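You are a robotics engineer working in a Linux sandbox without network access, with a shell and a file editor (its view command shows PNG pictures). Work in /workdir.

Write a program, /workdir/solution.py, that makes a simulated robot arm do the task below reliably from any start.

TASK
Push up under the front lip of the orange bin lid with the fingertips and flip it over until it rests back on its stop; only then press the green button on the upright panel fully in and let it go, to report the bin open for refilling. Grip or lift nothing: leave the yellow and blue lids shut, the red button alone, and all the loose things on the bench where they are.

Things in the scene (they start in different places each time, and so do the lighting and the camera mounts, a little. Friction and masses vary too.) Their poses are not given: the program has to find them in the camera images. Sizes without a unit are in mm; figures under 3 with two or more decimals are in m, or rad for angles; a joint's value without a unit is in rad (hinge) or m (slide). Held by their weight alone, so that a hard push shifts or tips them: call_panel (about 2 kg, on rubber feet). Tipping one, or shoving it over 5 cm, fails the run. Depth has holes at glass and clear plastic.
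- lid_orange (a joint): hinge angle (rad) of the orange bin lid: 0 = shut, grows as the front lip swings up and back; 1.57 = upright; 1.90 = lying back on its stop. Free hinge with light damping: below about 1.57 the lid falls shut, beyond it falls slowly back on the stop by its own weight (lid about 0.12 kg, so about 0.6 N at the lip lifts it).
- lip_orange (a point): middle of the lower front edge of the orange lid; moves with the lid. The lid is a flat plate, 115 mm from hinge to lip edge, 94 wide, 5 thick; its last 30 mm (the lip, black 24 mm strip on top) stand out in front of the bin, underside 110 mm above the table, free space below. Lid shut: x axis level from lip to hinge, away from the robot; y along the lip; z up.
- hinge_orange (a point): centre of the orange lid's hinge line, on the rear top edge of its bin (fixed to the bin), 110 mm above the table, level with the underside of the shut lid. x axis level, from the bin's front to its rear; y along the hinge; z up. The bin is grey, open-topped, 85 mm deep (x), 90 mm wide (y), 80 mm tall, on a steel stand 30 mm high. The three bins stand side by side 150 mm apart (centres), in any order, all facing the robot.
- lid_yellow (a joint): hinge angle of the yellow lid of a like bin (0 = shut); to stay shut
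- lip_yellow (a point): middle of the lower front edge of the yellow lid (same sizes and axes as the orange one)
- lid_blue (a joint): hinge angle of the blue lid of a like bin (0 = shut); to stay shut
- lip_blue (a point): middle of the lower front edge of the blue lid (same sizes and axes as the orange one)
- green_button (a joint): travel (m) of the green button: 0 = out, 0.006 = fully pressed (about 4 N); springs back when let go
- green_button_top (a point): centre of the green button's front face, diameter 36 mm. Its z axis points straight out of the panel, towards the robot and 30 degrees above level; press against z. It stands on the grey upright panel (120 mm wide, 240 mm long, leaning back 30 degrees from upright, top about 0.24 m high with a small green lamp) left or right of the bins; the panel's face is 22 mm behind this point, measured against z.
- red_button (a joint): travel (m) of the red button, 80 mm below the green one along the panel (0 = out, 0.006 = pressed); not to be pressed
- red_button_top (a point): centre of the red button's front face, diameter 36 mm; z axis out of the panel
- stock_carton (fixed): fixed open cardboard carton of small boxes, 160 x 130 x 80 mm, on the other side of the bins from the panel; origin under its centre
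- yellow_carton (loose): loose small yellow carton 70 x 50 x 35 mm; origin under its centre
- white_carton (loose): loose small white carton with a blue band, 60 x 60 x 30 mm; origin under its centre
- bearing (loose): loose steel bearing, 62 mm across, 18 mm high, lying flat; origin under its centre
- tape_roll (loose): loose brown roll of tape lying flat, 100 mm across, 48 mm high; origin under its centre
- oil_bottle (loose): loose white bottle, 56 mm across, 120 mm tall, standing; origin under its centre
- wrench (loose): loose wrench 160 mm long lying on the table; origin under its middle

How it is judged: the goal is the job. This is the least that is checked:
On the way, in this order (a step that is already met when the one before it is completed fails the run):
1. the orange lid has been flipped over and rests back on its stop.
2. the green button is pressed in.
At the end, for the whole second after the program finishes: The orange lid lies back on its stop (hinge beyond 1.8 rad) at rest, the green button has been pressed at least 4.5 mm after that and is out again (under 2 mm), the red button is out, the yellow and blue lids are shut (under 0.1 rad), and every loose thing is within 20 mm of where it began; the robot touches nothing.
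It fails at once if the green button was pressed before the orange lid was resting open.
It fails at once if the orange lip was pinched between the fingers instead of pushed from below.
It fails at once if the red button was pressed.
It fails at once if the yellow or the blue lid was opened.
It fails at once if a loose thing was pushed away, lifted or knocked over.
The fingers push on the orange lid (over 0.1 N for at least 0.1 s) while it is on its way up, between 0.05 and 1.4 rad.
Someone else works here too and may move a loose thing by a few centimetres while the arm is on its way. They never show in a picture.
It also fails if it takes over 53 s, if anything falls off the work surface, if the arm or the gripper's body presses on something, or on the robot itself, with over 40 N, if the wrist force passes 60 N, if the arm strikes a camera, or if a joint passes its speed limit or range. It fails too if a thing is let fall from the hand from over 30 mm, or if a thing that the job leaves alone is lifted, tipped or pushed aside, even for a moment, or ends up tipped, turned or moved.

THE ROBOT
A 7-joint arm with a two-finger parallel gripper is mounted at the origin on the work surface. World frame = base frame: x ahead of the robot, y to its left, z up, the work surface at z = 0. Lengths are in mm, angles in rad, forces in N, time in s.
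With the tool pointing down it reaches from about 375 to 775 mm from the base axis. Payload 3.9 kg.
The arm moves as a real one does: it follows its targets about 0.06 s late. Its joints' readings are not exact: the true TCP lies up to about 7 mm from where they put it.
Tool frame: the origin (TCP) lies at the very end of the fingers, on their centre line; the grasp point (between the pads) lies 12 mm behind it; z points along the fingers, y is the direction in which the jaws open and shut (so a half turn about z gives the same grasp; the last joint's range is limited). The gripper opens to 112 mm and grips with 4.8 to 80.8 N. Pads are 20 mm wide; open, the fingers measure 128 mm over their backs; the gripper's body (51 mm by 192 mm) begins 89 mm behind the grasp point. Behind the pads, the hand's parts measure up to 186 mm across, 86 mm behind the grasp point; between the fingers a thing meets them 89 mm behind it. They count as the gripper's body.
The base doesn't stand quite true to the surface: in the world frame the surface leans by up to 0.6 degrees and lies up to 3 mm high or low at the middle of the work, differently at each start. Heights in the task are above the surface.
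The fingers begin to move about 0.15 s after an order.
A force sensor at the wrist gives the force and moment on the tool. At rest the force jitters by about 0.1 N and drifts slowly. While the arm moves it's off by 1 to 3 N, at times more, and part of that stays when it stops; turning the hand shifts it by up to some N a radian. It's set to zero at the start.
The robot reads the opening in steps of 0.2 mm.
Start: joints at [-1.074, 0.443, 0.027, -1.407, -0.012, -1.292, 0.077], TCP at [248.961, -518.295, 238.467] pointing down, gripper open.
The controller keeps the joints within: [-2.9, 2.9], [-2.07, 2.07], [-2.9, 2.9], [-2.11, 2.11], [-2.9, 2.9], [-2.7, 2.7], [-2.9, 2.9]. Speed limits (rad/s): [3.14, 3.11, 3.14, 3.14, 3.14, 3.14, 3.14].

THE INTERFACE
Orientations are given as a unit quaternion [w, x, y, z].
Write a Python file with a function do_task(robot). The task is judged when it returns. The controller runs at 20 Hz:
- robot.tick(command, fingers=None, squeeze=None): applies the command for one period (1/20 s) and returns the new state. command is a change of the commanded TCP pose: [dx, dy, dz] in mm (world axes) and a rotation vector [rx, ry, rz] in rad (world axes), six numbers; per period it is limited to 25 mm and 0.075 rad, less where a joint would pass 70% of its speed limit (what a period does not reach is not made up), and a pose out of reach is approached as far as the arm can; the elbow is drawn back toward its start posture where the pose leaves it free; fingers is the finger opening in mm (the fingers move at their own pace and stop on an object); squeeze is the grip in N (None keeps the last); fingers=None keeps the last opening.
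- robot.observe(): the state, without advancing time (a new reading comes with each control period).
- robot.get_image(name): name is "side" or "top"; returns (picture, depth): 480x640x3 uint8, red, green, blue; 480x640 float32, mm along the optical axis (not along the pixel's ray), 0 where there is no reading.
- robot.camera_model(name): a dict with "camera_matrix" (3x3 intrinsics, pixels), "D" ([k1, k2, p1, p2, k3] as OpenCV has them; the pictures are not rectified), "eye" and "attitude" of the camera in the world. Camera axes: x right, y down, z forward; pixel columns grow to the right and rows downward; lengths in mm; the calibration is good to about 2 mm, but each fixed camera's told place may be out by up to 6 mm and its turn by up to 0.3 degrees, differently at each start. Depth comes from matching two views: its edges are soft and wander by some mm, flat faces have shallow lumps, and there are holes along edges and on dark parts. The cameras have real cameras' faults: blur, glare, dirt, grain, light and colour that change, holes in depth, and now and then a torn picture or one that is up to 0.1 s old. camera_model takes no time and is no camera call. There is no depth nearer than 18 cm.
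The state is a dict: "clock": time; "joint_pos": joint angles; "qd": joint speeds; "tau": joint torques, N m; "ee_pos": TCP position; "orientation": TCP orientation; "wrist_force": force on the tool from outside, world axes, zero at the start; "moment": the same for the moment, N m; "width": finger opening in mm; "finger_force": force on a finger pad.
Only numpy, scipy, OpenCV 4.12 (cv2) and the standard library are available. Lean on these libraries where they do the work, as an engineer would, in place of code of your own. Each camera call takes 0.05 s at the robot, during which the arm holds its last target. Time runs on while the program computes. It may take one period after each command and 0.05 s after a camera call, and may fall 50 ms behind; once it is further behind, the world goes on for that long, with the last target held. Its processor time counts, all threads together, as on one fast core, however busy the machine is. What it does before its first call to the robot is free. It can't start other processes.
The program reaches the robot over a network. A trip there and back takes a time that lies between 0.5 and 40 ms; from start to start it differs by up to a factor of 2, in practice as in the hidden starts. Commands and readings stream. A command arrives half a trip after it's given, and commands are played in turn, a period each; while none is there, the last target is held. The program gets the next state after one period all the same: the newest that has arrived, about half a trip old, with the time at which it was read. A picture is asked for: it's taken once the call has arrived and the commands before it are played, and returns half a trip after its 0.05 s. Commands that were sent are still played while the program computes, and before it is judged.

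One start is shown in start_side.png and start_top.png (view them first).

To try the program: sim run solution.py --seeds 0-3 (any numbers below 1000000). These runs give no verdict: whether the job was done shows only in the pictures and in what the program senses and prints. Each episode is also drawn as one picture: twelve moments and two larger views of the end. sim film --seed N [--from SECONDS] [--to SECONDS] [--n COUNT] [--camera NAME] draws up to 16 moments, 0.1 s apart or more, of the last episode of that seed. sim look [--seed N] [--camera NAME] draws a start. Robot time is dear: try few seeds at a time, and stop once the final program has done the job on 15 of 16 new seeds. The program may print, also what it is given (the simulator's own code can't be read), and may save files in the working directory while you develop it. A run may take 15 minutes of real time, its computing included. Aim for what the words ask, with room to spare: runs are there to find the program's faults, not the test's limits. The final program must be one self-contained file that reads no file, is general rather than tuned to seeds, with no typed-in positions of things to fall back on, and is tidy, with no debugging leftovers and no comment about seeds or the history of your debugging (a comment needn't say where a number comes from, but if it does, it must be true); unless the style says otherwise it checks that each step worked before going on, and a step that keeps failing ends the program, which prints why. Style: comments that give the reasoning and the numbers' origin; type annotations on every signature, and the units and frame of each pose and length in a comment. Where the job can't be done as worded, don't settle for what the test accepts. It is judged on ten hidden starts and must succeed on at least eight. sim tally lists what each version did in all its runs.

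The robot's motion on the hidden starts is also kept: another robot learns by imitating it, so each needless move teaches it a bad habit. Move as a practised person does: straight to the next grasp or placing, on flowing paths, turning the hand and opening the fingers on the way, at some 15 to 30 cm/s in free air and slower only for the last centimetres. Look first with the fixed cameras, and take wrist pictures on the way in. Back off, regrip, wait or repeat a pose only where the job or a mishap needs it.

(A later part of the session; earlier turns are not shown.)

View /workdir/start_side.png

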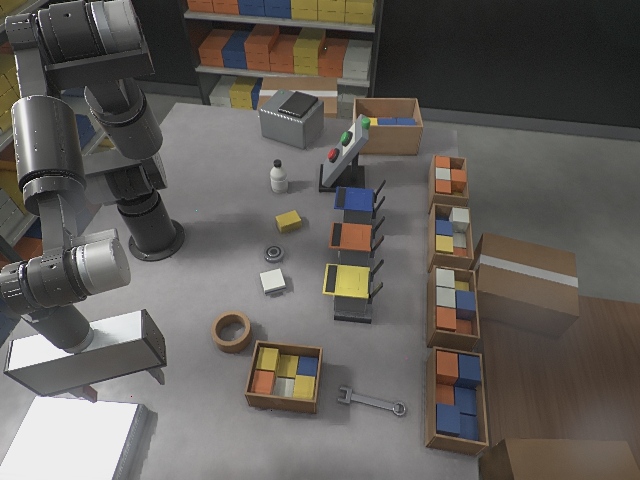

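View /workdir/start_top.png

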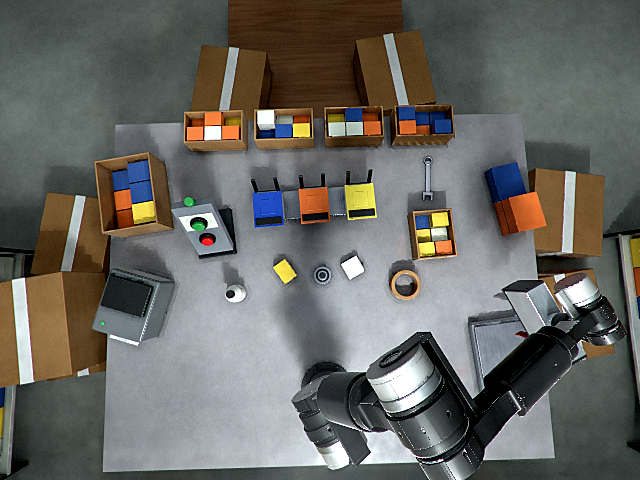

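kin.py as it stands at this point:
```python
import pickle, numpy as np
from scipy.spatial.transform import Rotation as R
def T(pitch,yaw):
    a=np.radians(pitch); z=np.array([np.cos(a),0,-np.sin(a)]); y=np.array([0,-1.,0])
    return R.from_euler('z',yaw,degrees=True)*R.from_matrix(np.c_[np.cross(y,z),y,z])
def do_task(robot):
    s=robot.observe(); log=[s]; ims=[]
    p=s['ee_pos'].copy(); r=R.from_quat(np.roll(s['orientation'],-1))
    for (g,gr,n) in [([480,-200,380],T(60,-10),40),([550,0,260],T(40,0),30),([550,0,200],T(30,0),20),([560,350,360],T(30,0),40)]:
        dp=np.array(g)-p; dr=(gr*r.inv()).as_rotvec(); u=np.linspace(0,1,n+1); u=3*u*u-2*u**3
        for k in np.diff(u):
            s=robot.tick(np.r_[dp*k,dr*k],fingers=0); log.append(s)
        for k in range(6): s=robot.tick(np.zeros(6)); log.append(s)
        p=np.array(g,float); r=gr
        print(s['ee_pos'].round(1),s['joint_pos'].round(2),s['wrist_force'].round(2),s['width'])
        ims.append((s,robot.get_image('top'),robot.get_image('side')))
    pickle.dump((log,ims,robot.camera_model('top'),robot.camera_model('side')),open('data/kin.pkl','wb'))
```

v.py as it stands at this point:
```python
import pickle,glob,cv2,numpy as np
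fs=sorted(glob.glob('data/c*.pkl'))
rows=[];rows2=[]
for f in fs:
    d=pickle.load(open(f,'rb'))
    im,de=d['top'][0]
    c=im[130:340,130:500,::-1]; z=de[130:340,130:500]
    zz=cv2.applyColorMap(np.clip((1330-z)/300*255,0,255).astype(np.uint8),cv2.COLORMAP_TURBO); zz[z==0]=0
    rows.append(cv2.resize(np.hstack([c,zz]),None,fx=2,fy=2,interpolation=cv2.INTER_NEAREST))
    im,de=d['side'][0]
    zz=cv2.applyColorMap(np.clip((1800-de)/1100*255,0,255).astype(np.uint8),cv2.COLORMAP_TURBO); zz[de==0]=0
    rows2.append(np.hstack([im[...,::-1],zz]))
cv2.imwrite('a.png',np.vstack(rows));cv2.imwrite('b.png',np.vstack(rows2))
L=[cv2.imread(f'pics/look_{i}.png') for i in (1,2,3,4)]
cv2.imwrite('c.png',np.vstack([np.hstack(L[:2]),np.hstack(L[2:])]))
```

```bash
cd /workdir; cat > solution.py <<'E'
"""Flip the orange bin lid onto its stop, then press the green button.

The scene is measured with the two fixed cameras. The shut fingers scoop under
the lip and follow the lid's arc past upright; the hand crosses to the panel; a
picture confirms that the lid lies on its stop; the button is pressed by feel.

Units are mm, rad, N and s. "World" is the robot's base frame, "height" is the
distance above the bench. The tool frame has its origin (TCP) at the finger
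ends, z along the fingers and y along the jaws' travel.
"""
from dataclasses import dataclass
from itertools import product
from typing import Any

import cv2
import numpy as np
from scipy import ndimage, optimize
from scipy.spatial.transform import Rotation, Slerp

Array = np.ndarray
UP = np.array([0.0, 0.0, 1.0])
PERIOD = 0.05  # s, one control tick
TRIES = 3      # for each step, before the program gives up

# Things, from the task's description (mm, rad).
LID_LENGTH, LID_WIDTH, BIN_PITCH = 115.0, 94.0, 150.0
HINGE_HEIGHT, LID_TOP = 110.0, 115.0  # above the bench
STRIP_END = 27.0  # lip edge to the black strip's rear: 24 mm centred on a 30 mm lip
LID_UPRIGHT, LID_ON_STOP = 1.57, 1.8
PANEL_LEAN = np.radians(30.0)
BUTTON_PROUD, BUTTON_SPACING, BUTTON_TRAVEL = 22.0, 80.0, 6.0

# The arm (mm), fitted to logged joint readings and TCP poses.
SHOULDER_HEIGHT, UPPER_ARM, FOREARM, WRIST_TO_TCP = 276.6, 465.6, 387.0, 351.4
ELBOW_OFFSET, WRIST_OFFSET = 7.6, -46.2  # along the axes of joints 4 and 6
# Joint bounds for planning (rad), inside the controller's. The elbow must also stay
# bent, and joint 6 clear of zero, because the arm is singular there.
JOINT_LOW = np.array([-2.7, -1.9, -2.7, -2.03, -2.7, -2.5, -2.7])
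JOINT_HIGH = np.array([2.7, 1.9, 2.7, -0.5, 2.7, -0.45, 2.7])
# Corners of the shut fingers' end, tool frame, mm: 20 wide and 2 x 8 thick.
TIP_CORNERS = np.array(list(product((-10.0, 10.0), (-8.0, 8.0), (0.0,))))

# Motion.
FREE_SPEED, FLIP_SPEED, SCOOP_SPEED = 280.0, 170.0, 90.0  # mm/s
TURN_SPEED, JOINT_SPEED = 1.2, 1.6  # rad/s; the controller clips at 1.5 and 2.2
ACCELERATION = 700.0  # mm/s^2
CLEARANCE = 25.0      # mm around the hand; camera and arm errors add up to about 15
LOOSE_SHIFT = 50.0    # mm that someone may move a loose thing after the survey
KNOCK_FORCE = 12.0    # N; the lid needs 0.6 and the moving sensor errs by about 3
BITE = 17.0           # mm under the 30 mm lip: room both to slip off and to the bin
FLIP_END = 1.74       # rad, midway between upright and the stop (1.90)
STANDOFF = 25.0       # mm in front of the button, where the hand pauses to look

# Pressing. The spring takes 4 N; about 11 N would tip the panel (2 kg, button
# 175 mm high, foot reaching 85 mm behind it).
TOUCH_FORCE, BOTTOM_FORCE = 1.5, 6.0  # N
SEEK_SPEED, PRESS_SPEED = 25.0, 8.0   # mm/s

# The part of the bench that is mapped: world x and y of its corners, and cell size, mm.
MAP_LOW, MAP_HIGH, CELL = np.array([100.0, -750.0]), np.array([950.0, 750.0]), 5.0


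class StepFailed(Exception):
    """A step could not be done; the message says why."""


def unit(vectors: Array) -> Array:
    """Vectors (last axis) scaled to length one."""
    return vectors / np.maximum(np.linalg.norm(vectors, axis=-1, keepdims=True), 1e-9)


def from_wxyz(quaternion: Array) -> Rotation:
    """The rotation of a [w, x, y, z] quaternion."""
    return Rotation.from_quat(np.roll(quaternion, -1))


def heading(yaw: float) -> Rotation:
    """A turn by yaw (rad) about world z."""
    return Rotation.from_rotvec(yaw * UP)


# ---------------------------------------------------------------- perception

def plane_z(plane: Array, points: Array) -> Array:
    """World z (mm) under world points (mm) of the plane z = a x + b y + c."""
    return points[..., 0] * plane[0] + points[..., 1] * plane[1] + plane[2]


class Camera:
    """A fixed camera, its last picture, and that picture's points in the world."""

    def __init__(self, robot: Any, name: str) -> None:
        model = robot.camera_model(name)
        self.robot, self.name = robot, name
        self.matrix, self.distortion = model["camera_matrix"], model["D"]
        self.eye = np.asarray(model["eye"])  # world, mm
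        self.axes = from_wxyz(model["attitude"]).as_matrix()  # camera to world
        pixels = np.dstack(np.meshgrid(np.arange(640.0), np.arange(480.0)))
        ideal = cv2.undistortPoints(pixels.reshape(-1, 1, 2), self.matrix, self.distortion)
        # World direction of each pixel, per mm of depth.
        self.rays = np.dstack([ideal.reshape(480, 640, 2), np.ones((480, 640))]) @ self.axes.T

    def capture(self, steady: bool) -> None:
        """Take a picture; if steady, the median of three, which outvotes a torn one."""
        shots = [self.robot.get_image(self.name) for _ in range(3 if steady else 1)]
        colour, depth = [
            np.maximum(np.minimum(s[0], s[1]), np.minimum(np.maximum(s[0], s[1]), s[2]))
            if steady else s[0] for s in zip(*shots)]
        self.colour = colour.astype(np.float32)
        depth = cv2.medianBlur(depth, 3)
        depth[depth <= 0] = np.nan
        self.points = self.eye + self.rays * depth[..., None]  # world, mm; NaN in holes

    def fit_bench(self) -> None:
        """Fit the bench plane; heights above it are free of the camera's own height error."""
        points = self.points[::4, ::4].reshape(-1, 3)
        # The bench in front of the robot, out to the arm's reach.
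        points = points[(points[:, 0] > 200) & (np.hypot(points[:, 0], points[:, 1]) < 850)]
        self.bench = np.zeros(3)
        for band in (20.0, 8.0, 5.0):  # mm, narrowing to twice the depth noise
            near = points[np.abs(points[:, 2] - plane_z(self.bench, points)) < band]
            if len(near) < 300:
                raise StepFailed(f"the {self.name} camera does not see the bench")
            self.bench = np.linalg.lstsq(np.c_[near[:, :2], np.ones(len(near))], near[:, 2])[0]
        self.height = self.points[..., 2] - plane_z(self.bench, self.points)

    def sample(self, image: Array, xy: Array, height: float) -> Array:
        """The image's values at an N x M x 2 array of world xy (mm) at a height (mm)."""
        world = np.dstack([xy, plane_z(self.bench, xy) + height]).reshape(-1, 3)
        pixels = cv2.projectPoints((world - self.eye) @ self.axes, np.zeros(3), np.zeros(3),
                                   self.matrix, self.distortion)[0]
        return cv2.remap(image, pixels.reshape(xy.shape).astype(np.float32), None, cv2.INTER_LINEAR)


# A "row" is the pose of the three shut lids: world x and y (mm) of the middle lid's
# centre, and the yaw (rad) of the direction from lip to hinge.

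def on_lids(row: Array, local: Array) -> Array:
    """World xy (mm, 3 x N x 2) on each lid of N points given from a lid's centre (mm)."""
    slots = np.array([[0.0, -BIN_PITCH], [0.0, 0.0], [0.0, BIN_PITCH]])
    return row[:2] + (slots[:, None] + local) @ heading(row[2]).as_matrix()[:2, :2].T


def find_row(camera: Camera) -> Array:
    """Find the row roughly, as three lid-sized plateaus at lid height."""
    grid = np.dstack(np.meshgrid(*map(np.arange, MAP_LOW, MAP_HIGH, (CELL, CELL)), indexing="ij"))
    level = (np.abs(camera.height - LID_TOP) < 12.0).astype(np.float32)
    plan = camera.sample(level, grid, LID_TOP)
    outline = np.array([[-1, -1], [-1, 1], [1, 1], [1, -1]]) * [LID_LENGTH / 2, LID_WIDTH / 2]
    half = np.array([35, 50])  # cells; holds the row at every yaw tried
    best, row = 0.0, np.zeros(3)
    for yaw in np.radians(np.arange(-30, 31, 3)):
        template = np.zeros(2 * half + 1, np.float32)
        corners = on_lids(np.array([0.0, 0.0, yaw]), outline) / CELL + half
        cv2.fillPoly(template, np.round(corners[..., ::-1]).astype(np.int32), 1.0)
        _, score, _, at = cv2.minMaxLoc(cv2.matchTemplate(plan, template, cv2.TM_CCOEFF_NORMED))
        if score > best:
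            best, row = score, np.r_[MAP_LOW + (half + at[::-1]) * CELL, yaw]
    if best < 0.65:
        raise StepFailed(f"no row of three shut lids is seen (best match {best:.2f})")
    return row


def refine_row(camera: Camera, row: Array) -> Array:
    """Fit the row to the lids' colour edges, which are sharper than their depth edges."""
    chroma = cv2.GaussianBlur(camera.colour.max(2) - camera.colour.min(2), (0, 0), 0.8)
    front, rear, side = STRIP_END - LID_LENGTH / 2, LID_LENGTH / 2, LID_WIDTH / 2
    along, across = np.linspace(front + 8, rear - 8, 10), np.linspace(8 - side, side - 8, 10)
    edge = np.array([*product(along, (-side, side)), *product((front, rear), across)])
    inward = np.array([(0, 1), (0, -1)] * 10 + [(1, 0)] * 10 + [(-1, 0)] * 10)
    probes = np.vstack([edge + 4.0 * inward, edge - 4.0 * inward])  # mm to either side

    def cost(pose: Array) -> float:
        inside, outside = np.hsplit(camera.sample(chroma, on_lids(pose, probes), LID_TOP), 2)
        return float(np.mean(outside - inside))

    simplex = row + np.vstack([np.zeros(3), np.diag([5.0, 5.0, 0.03])])
    return optimize.minimize(cost, row, method="Nelder-Mead",
                             options={"initial_simplex": simplex, "xatol": 0.1, "fatol": 0.05}).x


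def orange_slot(cameras: list[Camera], row: Array) -> int:
    """Which lid is orange. They are ranked against each other, as the light's colour varies."""
    patch = np.array(list(product(np.linspace(-20, 45, 8), np.linspace(-35, 35, 8))))  # mm
    red, green, blue = sum(np.median(camera.sample(camera.colour, on_lids(row, patch), LID_TOP), 1)
                           for camera in cameras).T
    warm = np.argsort(red - blue)[1:]
    # Green's place between blue and red: about 0.4 for orange and 0.9 for yellow.
    yellowness = (green - blue)[warm] / np.maximum((red - blue)[warm], 1.0)
    if np.ptp(yellowness) < 0.15:
        raise StepFailed("the orange lid cannot be told from the yellow one")
    return int(warm[np.argmin(yellowness)])


def panel_normal(yaw: float) -> Array:
    """World direction out of the face of a panel turned by yaw (rad)."""
    return heading(yaw).apply([-np.cos(PANEL_LEAN), 0.0, np.sin(PANEL_LEAN)])


def fit_panel(points: Array, button: Array) -> tuple[Array, float]:
    """Normal and offset (mm) of the panel's face, from world points (mm) around a button."""
    fit = optimize.least_squares(lambda v: (points - button) @ panel_normal(v[0]) + v[1],
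                                 [0.0, BUTTON_PROUD], loss="cauchy", f_scale=3.0, x_scale=[0.02, 1.0])
    normal = panel_normal(fit.x[0])
    return normal, float(button @ normal - fit.x[1])


def find_button(camera: Camera) -> tuple[Array, Array]:
    """The green button's face centre (world, mm) and its outward normal.

    The red button, one spacing further down the panel, tells it from the green lamp.
    """
    raised = (camera.height > 40.0) & (camera.height < 300.0)  # the panel is 240 mm high
    red, green, blue = cv2.split(cv2.GaussianBlur(camera.colour, (0, 0), 0.8))
    is_green = raised & (green - np.maximum(red, blue) > 12.0 + 0.08 * green)
    is_red = raised & (red - np.maximum(green, blue) > 12.0 + 0.08 * red)
    points, red_points = camera.points[raised], camera.points[is_red]
    closed = cv2.morphologyEx(is_green.astype(np.uint8), cv2.MORPH_CLOSE, np.ones((3, 3)))
    _, labels, stats, _ = cv2.connectedComponentsWithStats(closed)
    # The button covers about 100 pixels; much smaller blobs are noise.
    for label in 1 + np.flatnonzero(stats[1:, cv2.CC_STAT_AREA] >= 30):
        blob = labels == label
        rough = np.nanmedian(camera.points[blob], 0)
        distance = np.linalg.norm(points - rough, axis=1)
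        face = points[(distance > 30.0) & (distance < 120.0) & (points[:, 2] < rough[2] + 20.0)]
        if len(face) < 100:
            continue
        normal, offset = fit_panel(face, rough)
        # Depth is rounded off on so small a thing, so its ray is cut with the panel's plane
        # instead. The blob includes the cap's side: its centroid is some 4 mm behind the face.
        ray = camera.rays[blob].mean(0)
        depth = (offset + BUTTON_PROUD - 4.0 - camera.eye @ normal) / (ray @ normal)
        centre = camera.eye + depth * ray + 4.0 * normal
        red_centre = centre - BUTTON_SPACING * unit(UP - normal[2] * normal)
        if np.sum(np.linalg.norm(red_points - red_centre, axis=1) < 25.0) >= 15:
            return centre, normal
    raise StepFailed("no green button with a red one below it is seen")


def map_obstacles(camera: Camera, row: Array, button: Array) -> Array:
    """For each map cell, the lowest world z (mm) at which a part of the hand may pass."""
    # Only the arm stands higher than the panel. It is cut out with its fingers and soft edges.
    arm = cv2.dilate((camera.height > 290.0).astype(np.uint8), np.ones((25, 25))) > 0
    xy = camera.points[..., :2]
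    points = camera.points[~arm & np.all((xy >= MAP_LOW) & (xy < MAP_HIGH), axis=2)]
    in_row = heading(-row[2]).apply(points - np.r_[row[:2], 0.0])
    # The bins with their stops, and the panel, stay put. Anything else may be moved.
    stays = (np.abs(in_row[:, 0] - 25.0) < 100.0) & (np.abs(in_row[:, 1]) < BIN_PITCH + 65.0)
    stays |= np.linalg.norm(points[:, :2] - button[:2], axis=1) < 115.0
    layers = np.zeros((2, *((MAP_HIGH - MAP_LOW) / CELL).astype(int)), np.float32)
    cells = ((points[:, :2] - MAP_LOW) / CELL).astype(int)
    np.maximum.at(layers, (stays.astype(int), *cells.T), points[:, 2].astype(np.float32))
    disc = cv2.getStructuringElement(cv2.MORPH_ELLIPSE, (2 * int(LOOSE_SHIFT / CELL) + 1,) * 2)
    tops = np.maximum(cv2.dilate(layers[0], disc), layers[1])
    span = np.arange(-CLEARANCE, CLEARANCE + 1.0, CELL)
    ball = CLEARANCE ** 2 - span[:, None] ** 2 - span ** 2
    return ndimage.grey_dilation(tops, footprint=ball >= 0, structure=np.sqrt(np.abs(ball)))


@dataclass
class Scene:
    """What the survey found, in the world frame."""
    hinge: Array   # mm, middle of the orange lid's hinge line
    yaw: float     # rad, direction from its lip to its hinge
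    button: Array  # mm, centre of the green button's face
    normal: Array  # unit vector out of the panel
    floor: Array   # mm, see map_obstacles
    bias: Array    # mm, to add to the top camera's points near the bins


def survey(top: Camera, side: Camera) -> Scene:
    """Measure the scene from both cameras."""
    for camera in (top, side):
        camera.capture(steady=True)
        camera.fit_bench()
    rough = find_row(top)
    top_row = refine_row(top, rough)
    side_row = refine_row(side, top_row)
    if np.linalg.norm(top_row[:2] - rough[:2]) > 15.0:
        raise StepFailed("colour and depth disagree about the lids")
    # The cameras' mounting errors are independent, so their mean is the better estimate,
    # unless they differ by more than those errors allow (glare, or the panel in the way).
    agree = np.linalg.norm(side_row[:2] - top_row[:2]) < 20.0 and abs(side_row[2] - top_row[2]) < 0.04
    row = (top_row + side_row) / 2 if agree else top_row
    # The bench lies within 3 mm of z = 0, and the cameras err by as much: meet halfway.
    bench = (top.bench + side.bench) / 2
    bench[2] -= plane_z(bench, row) / 2

    def bias(point: Array) -> Array:
        return np.r_[row[:2] - top_row[:2], plane_z(bench - top.bench, point)]

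    hinge = on_lids(row, np.array([[LID_LENGTH / 2, 0.0]]))[orange_slot([top, side], row), 0]
    button, normal = find_button(top)
    return Scene(np.r_[hinge, plane_z(bench, hinge) + HINGE_HEIGHT], row[2], button + bias(button),
                 normal, map_obstacles(top, top_row, button), bias(hinge))


def lid_angle(top: Camera, scene: Scene) -> float:
    """The orange lid's hinge angle (rad) in a fresh picture; NaN if it is not seen."""
    top.capture(steady=False)
    points = top.points.reshape(-1, 3) + (scene.bias - scene.hinge)
    points = points[points[:, 2] > -10.0]
    x, y, z = heading(-scene.yaw).apply(points).T
    # The lid's middle: between the two rods of its stop, clear of the hinge and the soft edge.
    middle = (np.abs(y) < 22.0) & (np.abs(np.hypot(x, z) - 75.0) < 25.0)
    return float(np.median(np.arctan2(z, -x)[middle])) if middle.sum() >= 20 else np.nan


# ------------------------------------------------------------------ planning

@dataclass
class Path:
    """Closely spaced TCP poses."""
    points: Array    # N x 3, world, mm
    turns: Rotation  # N, tool to world
    speeds: Array    # N, the most that is allowed, mm/s

    def then(self, other: "Path") -> "Path":
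        """This path followed by one that starts where it ends."""
        return Path(np.vstack([self.points, other.points[1:]]),
                    Rotation.concatenate([self.turns, other.turns[1:]]),
                    np.r_[self.speeds, other.speeds[1:]])


def slide(points: Array, turn: Rotation, speeds: Array | float) -> Path:
    """A path through world points (mm) at one tool attitude; speeds in mm/s."""
    count = len(points)
    return Path(points, Rotation.from_quat(np.tile(turn.as_quat(), (count, 1))), np.full(count, speeds))


def bezier(controls: Array, count: int) -> Array:
    """Points on the cubic curve with four control points, in their frame and unit."""
    u = np.linspace(0.0, 1.0, count)[:, None]
    return np.hstack([(1 - u) ** 3, 3 * u * (1 - u) ** 2, 3 * u ** 2 * (1 - u), u ** 3]) @ controls


def joint_angles(points: Array, tools: Array) -> Array:
    """Joint angles (rad, N x 7) for TCP points (world, mm) and tool-to-world matrices.

    Joint 3 is taken as zero, near which the controller holds it. The wrist's sideways
    offset depends on the answer, so a few rounds of the two-link solution settle it.
    """
    along = tools[:, :, 2]
    wrist_axis = np.zeros_like(points)
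    for _ in range(5):
        wrist = points - WRIST_TO_TCP * along - WRIST_OFFSET * wrist_axis - SHOULDER_HEIGHT * UP
        radius = np.hypot(wrist[:, 0], wrist[:, 1])
        base = np.arctan2(wrist[:, 1], wrist[:, 0]) - np.arctan2(ELBOW_OFFSET, radius)
        cosine = (radius ** 2 + wrist[:, 2] ** 2 - UPPER_ARM ** 2 - FOREARM ** 2) / (2 * UPPER_ARM * FOREARM)
        elbow = np.arccos(np.clip(cosine, -1.0, 1.0))
        shoulder = np.arctan2(radius, wrist[:, 2]) - np.arctan2(
            FOREARM * np.sin(elbow), UPPER_ARM + FOREARM * np.cos(elbow))
        lean = shoulder + elbow
        forearm = np.c_[np.sin(lean) * np.cos(base), np.sin(lean) * np.sin(base), np.cos(lean)]
        wrist_axis = unit(np.cross(forearm, along))
    elbow_axis = np.c_[-np.sin(base), np.cos(base), np.zeros_like(base)]

    def angle(start: Array, end: Array, axis: Array) -> Array:
        return np.arctan2(np.sum(np.cross(start, end) * axis, 1), np.sum(start * end, 1))

    return np.c_[base, shoulder, np.zeros_like(base), -elbow, angle(elbow_axis, wrist_axis, forearm),
                 -angle(forearm, along, wrist_axis), angle(wrist_axis, -tools[:, :, 1], along)]


def reachable(points: Array, tools: Array) -> Array:
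    """For each pose (as in joint_angles), whether the arm can take it with room to spare."""
    joints = joint_angles(points, tools)
    return np.all((joints > JOINT_LOW) & (joints < JOINT_HIGH), axis=1)


# Points on the hand, tool frame, mm. The lengths behind the body's front are from depth pictures.
BODY = np.array([*product((-26, 26), np.linspace(-96, 96, 9), (-101, -135, -170, -208)),
                 *product((-27, 27), (-27, 27), (-240, -280)),
                 *product((-60, 0, 60), (-60, 0, 60), (-310, -400))])
FINGERS = np.array(list(product((-10, 10), (-8, 8), (0, -25, -50, -75))))


def is_clear(scene: Scene, part: Array, points: Array, tools: Array) -> bool:
    """Whether a part of the hand keeps its clearance in all the poses (as in joint_angles)."""
    world = (points[:, None] + part @ tools.transpose(0, 2, 1)).reshape(-1, 3)
    cells = np.clip(((world[:, :2] - MAP_LOW) / CELL).astype(int), 0, np.array(scene.floor.shape) - 1)
    return bool(np.all(world[:, 2] > scene.floor[cells[:, 0], cells[:, 1]]))


def attitudes(facing: float, yaws: Array, pitches: Array, rolls: Array) -> tuple[Rotation, Array]:
    """All tool attitudes, and their angles (rad), from lists of angles in degrees.

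    Yaw counts from the world heading `facing` (rad), pitch down from level, and roll
    about the fingers from a level body. Each roll comes with its half turn as well.
    """
    angles = np.radians(list(product(yaws, pitches, rolls, (0, 180))))
    euler = np.c_[facing + angles[:, 0], np.pi / 2 + angles[:, 1], angles[:, 2] + angles[:, 3]]
    return Rotation.from_euler("ZYZ", euler), angles[:, :3]


def plan_transit(scene: Scene, start: Array, start_turn: Rotation, leave: Array,
                 end: Array, end_turn: Rotation, arrive: Array) -> Path | None:
    """The most direct safe curve between two TCP poses (world, mm), or None.

    `leave` and `arrive` are world directions of travel. Where the elbow would fold too
    far on the way, the hand passes more upright, which takes the wrist off the shoulder.
    """
    u = np.linspace(0.0, 1.0, 41)
    direct = Slerp([0, 1], Rotation.concatenate([start_turn, end_turn]))(u * u * (3 - 2 * u))
    along = direct.apply(UP)
    to_upright = unit(np.cross(along, -UP)) * np.arccos(np.clip(-along[:, 2:], -1.0, 1.0))
    options = product((0.0, 0.15, 0.3, 0.45, 0.6), (50.0, 90.0, 140.0, 200.0), (0.0, 40.0, 90.0, 150.0))
    # Uprightness is a share of the tilt; handle and lift are mm. Small detours come first.
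    for upright, handle, lift in sorted(options, key=lambda o: 300 * o[0] + o[1] + o[2]):
        turns = Rotation.from_rotvec(upright * np.sin(np.pi * u)[:, None] * to_upright) * direct
        points = bezier(np.array([start, start + handle * leave, end - handle * arrive, end]), len(u))
        points[:, 2] += lift * np.sin(np.pi * u) ** 2
        tools = turns.as_matrix()
        # The fingers are meant to be near something at either end.
        away = np.minimum(np.linalg.norm(points - start, axis=1), np.linalg.norm(points - end, axis=1)) > 45.0
        if (is_clear(scene, FINGERS, points[away], tools[away]) and is_clear(scene, BODY, points, tools)
                and reachable(points, tools).all()):
            return Path(points, turns, np.full(len(u), FREE_SPEED))
    return None


def flip_stroke(scene: Scene, bite: float) -> tuple[Array, Array]:
    """World points (mm) and speeds (mm/s) of the leading fingertip corner through the flip.

    It scoops under the lip, `bite` mm in from the edge, and rises on an arc about the hinge.
    """
    angle = np.linspace(-0.14, FLIP_END, 40)  # the arc begins 14 mm under the shut lid
    # Above the bin's rim there is room to move 8 mm further in from the edge.
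    radius = LID_LENGTH - bite - np.interp(angle, (0.3, 0.9), (0.0, 8.0))
    arc = np.c_[-radius * np.cos(angle), np.zeros_like(angle), radius * np.sin(angle)]
    # From the hinge, mm, x towards the bin's rear: the scoop passes 20 mm under the lip's edge.
    scoop = bezier(np.array([[-LID_LENGTH - 30.0, 0.0, -4.0], [-LID_LENGTH - 14.0, 0.0, -20.0],
                             arc[0] + [2.0, 0.0, -16.0], arc[0]]), 16)[:-1]
    speeds = np.r_[np.full(len(scoop), SCOOP_SPEED), np.interp(angle, (0.1, 0.4), (SCOOP_SPEED, FLIP_SPEED))]
    return scene.hinge + heading(scene.yaw).apply(np.vstack([scoop, arc])), speeds


def plan_flip(scene: Scene, start: Array, start_turn: Rotation, leave: Array, bite: float) -> Path:
    """One flowing path from a TCP pose (world, mm), under the lip and over the top.

    The flatter the fingers lie across the lip, the more they push from below. Flat fingers
    pointing straight at the bin would put the wrist nearer the shoulder than the elbow can
    fold, so the hand comes in diagonally, as flat as reach and clearance allow.
    """
    stroke, speeds = flip_stroke(scene, bite)
    turns, angles = attitudes(scene.yaw, np.arange(-60, 61, 5), np.arange(25, 71, 5), np.arange(-30, 31, 15))
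    yaw, pitch, roll = angles.T
    tools = turns.as_matrix()
    corners = TIP_CORNERS @ tools.transpose(0, 2, 1)
    # The corner that leads when the lid is most of the way up.
    push = heading(scene.yaw).apply([1.0, 0.0, 0.3])
    lead = corners[np.arange(len(tools)), np.argmax(corners @ push, axis=1)]
    slope = np.arctan2(np.tan(pitch), np.cos(yaw))
    cost = slope + 0.1 * (np.abs(roll) + np.abs(yaw)) + 0.15 * (turns * start_turn.inv()).magnitude()
    usable = np.flatnonzero(reachable(stroke[0] - lead, tools))
    for i in usable[np.argsort(cost[usable])]:
        points = stroke - lead[i]
        held = np.broadcast_to(tools[i], (len(points), 3, 3))
        if is_clear(scene, BODY, points[::3], held[::3]) and reachable(points, held).all():
            transit = plan_transit(scene, start, start_turn, leave, points[0], turns[i], unit(points[1] - points[0]))
            if transit is not None:
                return transit.then(slide(points, turns[i], speeds))
    raise StepFailed("there is no clear way under the orange lip")


def plan_to_button(scene: Scene, start: Array, start_turn: Rotation) -> Path:
    """A path from the end of the flip (TCP, world, mm) to the standoff before the button."""
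    inward = -scene.normal
    turns, _ = attitudes(np.arctan2(inward[1], inward[0]), np.arange(-20, 21, 10),
                         np.arange(30, 61, 5), np.arange(-45, 46, 15))
    tools = turns.as_matrix()
    # Slanted fingers touch with one edge of their end, so that edge is aimed at the centre.
    corners = TIP_CORNERS @ tools.transpose(0, 2, 1)
    weights = np.exp(corners @ inward / 2.0)  # corners within about 2 mm of the foremost count
    lead = np.sum(corners * weights[..., None], 1) / weights.sum(1, keepdims=True)
    ends = scene.button + STANDOFF * scene.normal - lead
    pressed = ends + (STANDOFF + 20.0) * inward  # mm: the travel, and room for error
    slant = np.arccos(np.clip(tools[:, :, 2] @ inward, -1.0, 1.0))
    cost = slant + 0.4 * (turns * start_turn.inv()).magnitude()
    usable = np.flatnonzero(reachable(ends, tools) & reachable(pressed, tools))
    leave = heading(scene.yaw).apply(unit(np.array([-1.0, 0.0, 0.3])))
    for i in usable[np.argsort(cost[usable])]:
        if is_clear(scene, BODY, np.array([ends[i], pressed[i]]), tools[[i, i]]):
            transit = plan_transit(scene, start, start_turn, leave, ends[i], turns[i], inward)
            if transit is not None:
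                return transit
    raise StepFailed("there is no clear way to the green button")


def schedule(path: Path) -> tuple[Array, Rotation]:
    """The TCP pose (world, mm) for each tick, from rest to rest within all the speed limits."""
    # Resampled finely, so that the speed can change smoothly.
    knots = np.arange(len(path.points))
    fine = np.linspace(0, knots[-1], 6 * knots[-1] + 1)
    curve, slerp = CubicSpline(knots, path.points), Slerp(knots, path.turns)
    points, turns = curve(fine), slerp(fine)
    moves = np.diff(points, axis=0)
    # Turning and joint travel count as distance, at the rate that matches their limits.
    steps = np.max([np.linalg.norm(moves, axis=1),
                    (turns[1:] * turns[:-1].inv()).magnitude() * FREE_SPEED / TURN_SPEED,
                    np.abs(np.diff(joint_angles(points, turns.as_matrix()), axis=0)).max(1)
                    * FREE_SPEED / JOINT_SPEED], axis=0)
    bend = np.linalg.norm(np.diff(unit(moves), axis=0), axis=1) / steps[1:] + 1e-9  # 1/mm
    speed = np.minimum(np.interp(fine, knots, path.speeds), np.r_[0.0, np.sqrt(ACCELERATION / bend), 0.0])
    # The highest speed from which every limit before and after can be met.
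    room = 2 * ACCELERATION * np.r_[0.0, np.cumsum(steps)]
    speed = np.sqrt(np.min(speed ** 2 + np.abs(room[:, None] - room), axis=1))
    times = np.r_[0.0, np.cumsum(2 * steps / (speed[1:] + speed[:-1]))]
    at = np.interp(np.linspace(0.0, times[-1], int(times[-1] / PERIOD) + 2)[1:], times, fine)
    return curve(at), slerp(at)


# -------------------------------------------------------------------- acting

class Arm:
    """Sends poses to the robot as increments, and keeps track of the commanded pose."""

    def __init__(self, robot: Any) -> None:
        self.robot = robot
        self.state = robot.observe()
        self.resync()

    def resync(self) -> None:
        """Take the pose of the arm at rest (TCP, world, mm) as the commanded one."""
        self.point = np.array(self.state["ee_pos"])
        self.turn = from_wxyz(self.state["orientation"])

    def tick(self, point: Array, turn: Rotation) -> None:
        """Command a TCP pose (world, mm) for one period, with the fingers shut."""
        command = np.r_[point - self.point, (turn * self.turn.inv()).as_rotvec()]
        self.state = self.robot.tick(command, fingers=0.0)
        self.point, self.turn = point, turn
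        LOG.append((point, self.state))  # DEBUG

    def resting_force(self, ticks: int) -> Array:
        """Hold still for some ticks; the mean wrist force (N, world) over them."""
        forces = []
        for _ in range(ticks):
            self.tick(self.point, self.turn)
            forces.append(self.state["wrist_force"])
        return np.mean(forces, axis=0)

    def follow(self, points: Array, turns: Rotation) -> bool:
        """Play a schedule. On a knock, go back some 40 mm the same way and return False."""
        for i, point in enumerate(points):
            self.tick(point, turns[i])
            if np.linalg.norm(self.state["wrist_force"]) > KNOCK_FORCE:
                for j in range(i - 1, -1, -1):
                    self.tick(points[j], turns[j])
                    if np.linalg.norm(points[j] - point) > 40.0:
                        break
                self.resting_force(4)
                return False
        return True

    def shift(self, offset: Array, speed: float) -> None:
        """Move straight by a world offset (mm), at up to speed (mm/s)."""
        line = np.linspace(self.point, self.point + offset, 8)
        for point in schedule(slide(line, self.turn, speed))[0]:
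            self.tick(point, self.turn)


def lid_rests_open(top: Camera, scene: Scene, arm: Arm) -> bool:
    """Whether the lid lies on its stop. One that is still falling back is given time."""
    for _ in range(8):
        angle = lid_angle(top, scene)
        print("lid", round(arm.state["clock"], 2), angle)  # DEBUG
        if angle > LID_ON_STOP:
            return True
        if angle < LID_UPRIGHT / 2:
            return False
        arm.resting_force(5)
    raise StepFailed(f"the orange lid is neither shut nor seen on its stop (at {angle:.2f} rad)")


def open_lid(arm: Arm, top: Camera, scene: Scene) -> None:
    """Flip the lid and go on to the standoff before the button, where the lid is checked."""
    bite, leave = BITE, unit(unit(scene.hinge - arm.point) + 0.3 * UP)
    for _ in range(TRIES):
        flip = plan_flip(scene, arm.point, arm.turn, leave, bite)
        onward = plan_to_button(scene, flip.points[-1], flip.turns[-1])
        flip_ticks, onward_ticks = schedule(flip), schedule(onward)
        print("go", arm.robot.observe()["clock"], len(flip_ticks[0]), len(onward_ticks[0]), flip.turns[-1].apply(UP).round(2), onward.turns[-1].apply(UP).round(2))  # DEBUG
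        if not arm.follow(*flip_ticks):
            print("The hand met something hard on its way under the lid.")
            bite, leave = bite - 6.0, heading(scene.yaw).apply([-1.0, 0.0, 0.0])
        elif not arm.follow(*onward_ticks):
            raise StepFailed("the hand met something on its way to the button")
        elif lid_rests_open(top, scene, arm):
            return
        else:
            print("The orange lid is still shut.")
            bite, leave = bite + 6.0, scene.normal
    raise StepFailed(f"the orange lid did not open in {TRIES} tries")


def press_button(arm: Arm, scene: Scene) -> None:
    """From the standoff, press the button to its end by feel, let go and back off."""
    rest = arm.resting_force(2)
    home, depth, force = arm.point, 0.0, 0.0
    while force < BOTTOM_FORCE and depth < STANDOFF + 22.0:
        depth += PERIOD * (PRESS_SPEED if force > TOUCH_FORCE else SEEK_SPEED)
        arm.tick(home - depth * scene.normal, arm.turn)
        force = (arm.state["wrist_force"] - rest) @ scene.normal
        print(round(depth, 2), round((home - arm.state["ee_pos"]) @ scene.normal, 2), round(force, 2), (arm.state["wrist_force"] - rest).round(1))  # DEBUG
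    for _ in range(4):  # DEBUG
        print(round((arm.resting_force(1) - rest) @ scene.normal, 2), round((home - arm.state["ee_pos"]) @ scene.normal, 2))  # DEBUG
    arm.shift(home - arm.point, FLIP_SPEED)
    print(arm.resting_force(3) - rest)  # DEBUG


def look(top: Camera, side: Camera) -> Scene:
    """Survey the scene, with fresh pictures if the first ones do not serve."""
    for _ in range(TRIES - 1):
        try:
            return survey(top, side)
        except StepFailed as error:
            print(f"Looking again: {error}.")
    return survey(top, side)


LOG = []  # DEBUG
def do_task(robot: Any) -> None:
    """Do the job, or stop and print why not."""
    top, side = Camera(robot, "top"), Camera(robot, "side")
    try:
        scene = look(top, side)
        import pickle; keep = {n.name: (n.colour.astype(np.uint8), ((n.points - n.eye) @ n.axes[:, 2]).astype(np.float32), robot.camera_model(n.name)) for n in (top, side)}  # DEBUG
        print("scene", robot.observe()["clock"], scene.hinge.round(1), round(scene.yaw, 3), scene.button.round(1), scene.normal.round(2), scene.bias.round(1))  # DEBUG
        arm = Arm(robot)
        open_lid(arm, top, scene)
        press_button(arm, scene)
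        print("The orange lid lies on its stop, and the green button was pressed and let go.")
    except StepFailed as error:
        print(f"Stopped: {error}.")
    pickle.dump((keep, LOG, vars(scene), top.points.astype(np.float32), top.colour.astype(np.uint8)), open("data/r%d.pkl" % int(top.eye[0] * 1000), "wb"))  # DEBUG
E
sed -i 's/^from scipy.spatial.transform import Rotation, Slerp/from scipy.interpolate import CubicSpline\n&/' solution.py
cat > off.py <<'E'
import pickle,glob,time,numpy as np,cv2,solution as S
class Fake:
    def __init__(s,d): s.d=d;s.k=0
    def camera_model(s,n): return s.d[n+'_m']
    def get_image(s,n): s.k+=1; return [x.copy() for x in s.d[n][s.k%3]]
def load(f):
    d=pickle.load(open(f,'rb'))
    if 'data/r' in f:
        k=d[0];d={}
        for n in k: d[n]=[(k[n][0],np.nan_to_num(k[n][1]))]*3;d[n+'_m']=k[n][2]
    return d
P0=np.array([248.9,-518,237.8]);R0=S.from_wxyz(np.array([0,.84648,-.53242,0]))
def desc(t,yaw=0):
    M=t.as_matrix();z=M[:,2];a=np.arctan2(z[1],z[0])-yaw;p=np.arcsin(-z[2])
    return np.degrees([a,p,np.arcsin(M[2,1]/np.cos(p)),np.arctan2(np.tan(p),np.cos(a))]).round()
if __name__=='__main__':
  cv2.setNumThreads(1);rows=[]
  log=pickle.load(open('data/kin.pkl','rb'))[0]
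  for s in (log[0],log[45]): print(s['joint_pos'].round(2),S.joint_angles(s['ee_pos'][None],S.from_wxyz(s['orientation']).as_matrix()[None]).round(2))
  for f in sorted(glob.glob('data/c*.pkl')):
    r=Fake(load(f));t0=time.process_time();top,side=S.Camera(r,'top'),S.Camera(r,'side');t1=time.process_time()
    sc=S.survey(top,side);t2=time.process_time()
    fl=S.plan_flip(sc,P0,R0,S.unit(S.unit(sc.hinge-P0)+.3*S.UP),17);on=S.plan_to_button(sc,fl.points[-1],fl.turns[-1]);a=S.schedule(fl);b=S.schedule(on);t3=time.process_time()
    print(f,sc.hinge.round(1),round(sc.yaw,3),sc.button.round(1),sc.normal.round(2),sc.bias.round(1),np.diff([t0,t1,t2,t3]).round(2),desc(fl.turns[-1],sc.yaw),desc(on.turns[-1]),len(a[0]),len(b[0]),S.lid_angle(top,sc))
    im=cv2.resize(cv2.applyColorMap(np.clip(sc.floor,0,255).astype(np.uint8),cv2.COLORMAP_TURBO),None,fx=2,fy=2,interpolation=0)
    for p in np.vstack([a[0],b[0]]): cv2.circle(im,tuple(((p[:2]-S.MAP_LOW)/2.5).astype(int)[::-1].tolist()),1,(255,255,255))
    ims=[im[::-1,::-1]]
    for c in (top,side):
        row=S.refine_row(c,S.find_row(top));o=c.colour.astype(np.uint8)[...,::-1].copy()
        pr=lambda W:cv2.projectPoints((W-c.eye)@c.axes,np.zeros(3),np.zeros(3),c.matrix,c.distortion)[0].reshape(-1,2)
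        xy=S.on_lids(row,np.array([[-57.5,-47],[-57.5,47],[57.5,47],[57.5,-47]])).reshape(-1,2)
        W=np.vstack([np.c_[xy,S.plane_z(c.bench,xy)+115],sc.button-(sc.bias if c is top else -sc.bias*[1,1,0]+[0,0,S.plane_z(top.bench-side.bench,sc.button)/2])]);uv=pr(W)
        o=cv2.resize(o,None,fx=4,fy=4,interpolation=cv2.INTER_CUBIC)
        for u in uv: cv2.circle(o,tuple(((u+.5)*4).astype(int).tolist()),2,(255,0,255),-1)
        for u,w in((uv[4:8].mean(0),200),(uv[-1],100)):
            x,y=(u*4).astype(int);ims.append(o[y-170:y+170,x-w:x+w])
    rows.append(np.hstack(ims))
  cv2.imwrite('a.png',np.vstack(rows))
E
OMP_NUM_THREADS=1 OPENBLAS_NUM_THREADS=1 python3 off.py
```

View /workdir/a.png

```text
[-1.07  0.44  0.03 -1.41 -0.01 -1.29  0.08] [[-1.06  0.45  0.   -1.4   0.   -1.29  0.07]]
[-0.55 -0.1   0.14 -1.8   0.16 -0.94 -0.3 ] [[-0.39 -0.08  0.   -1.78  0.14 -0.93 -0.28]]
data/c358333.pkl [652.2 -24.2 110.4] -0.124 [ 523.9 -364.9  189.1] [-0.86  0.09  0.5 ] [ 0.2  1.1 -3.4] [0.07 0.18 0.03] [ 60.  50. -30.  67.] [ -6.  35. -45.  35.] 89 38 0.07835141971594776
data/c359790.pkl [678.1 -94.5 106.8] 0.135 [493.7 375.6 191.6] [-0.86  0.1   0.5 ] [ 2.2 -6.   2.8] [0.09 0.17 6.29] [ 30.  25. -15.  28.] [ -7.  45. -30.  45.] 83 52 0.09646850529607737
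data/c360861.pkl [634.5 122.7 108.8] 0.022 [529.7 395.  189.9] [-0.84  0.2   0.5 ] [ 1.   1.9 -2.4] [0.05 0.16 0.36] [-60.  60.   0.  74.] [-14.  30.   0.  31.] 103 33 0.09899386246644493
data/c366891.pkl [665.1 -29.6 111.1] -0.146 [522.5 372.3 199.2] [-0.84  0.22  0.5 ] [-3.6 -0.7 -2.6] [0.05 0.15 1.97] [ 60.  40. -30.  59.] [-15.  35. -15.  36.] 90 47 0.08915009648360342
```

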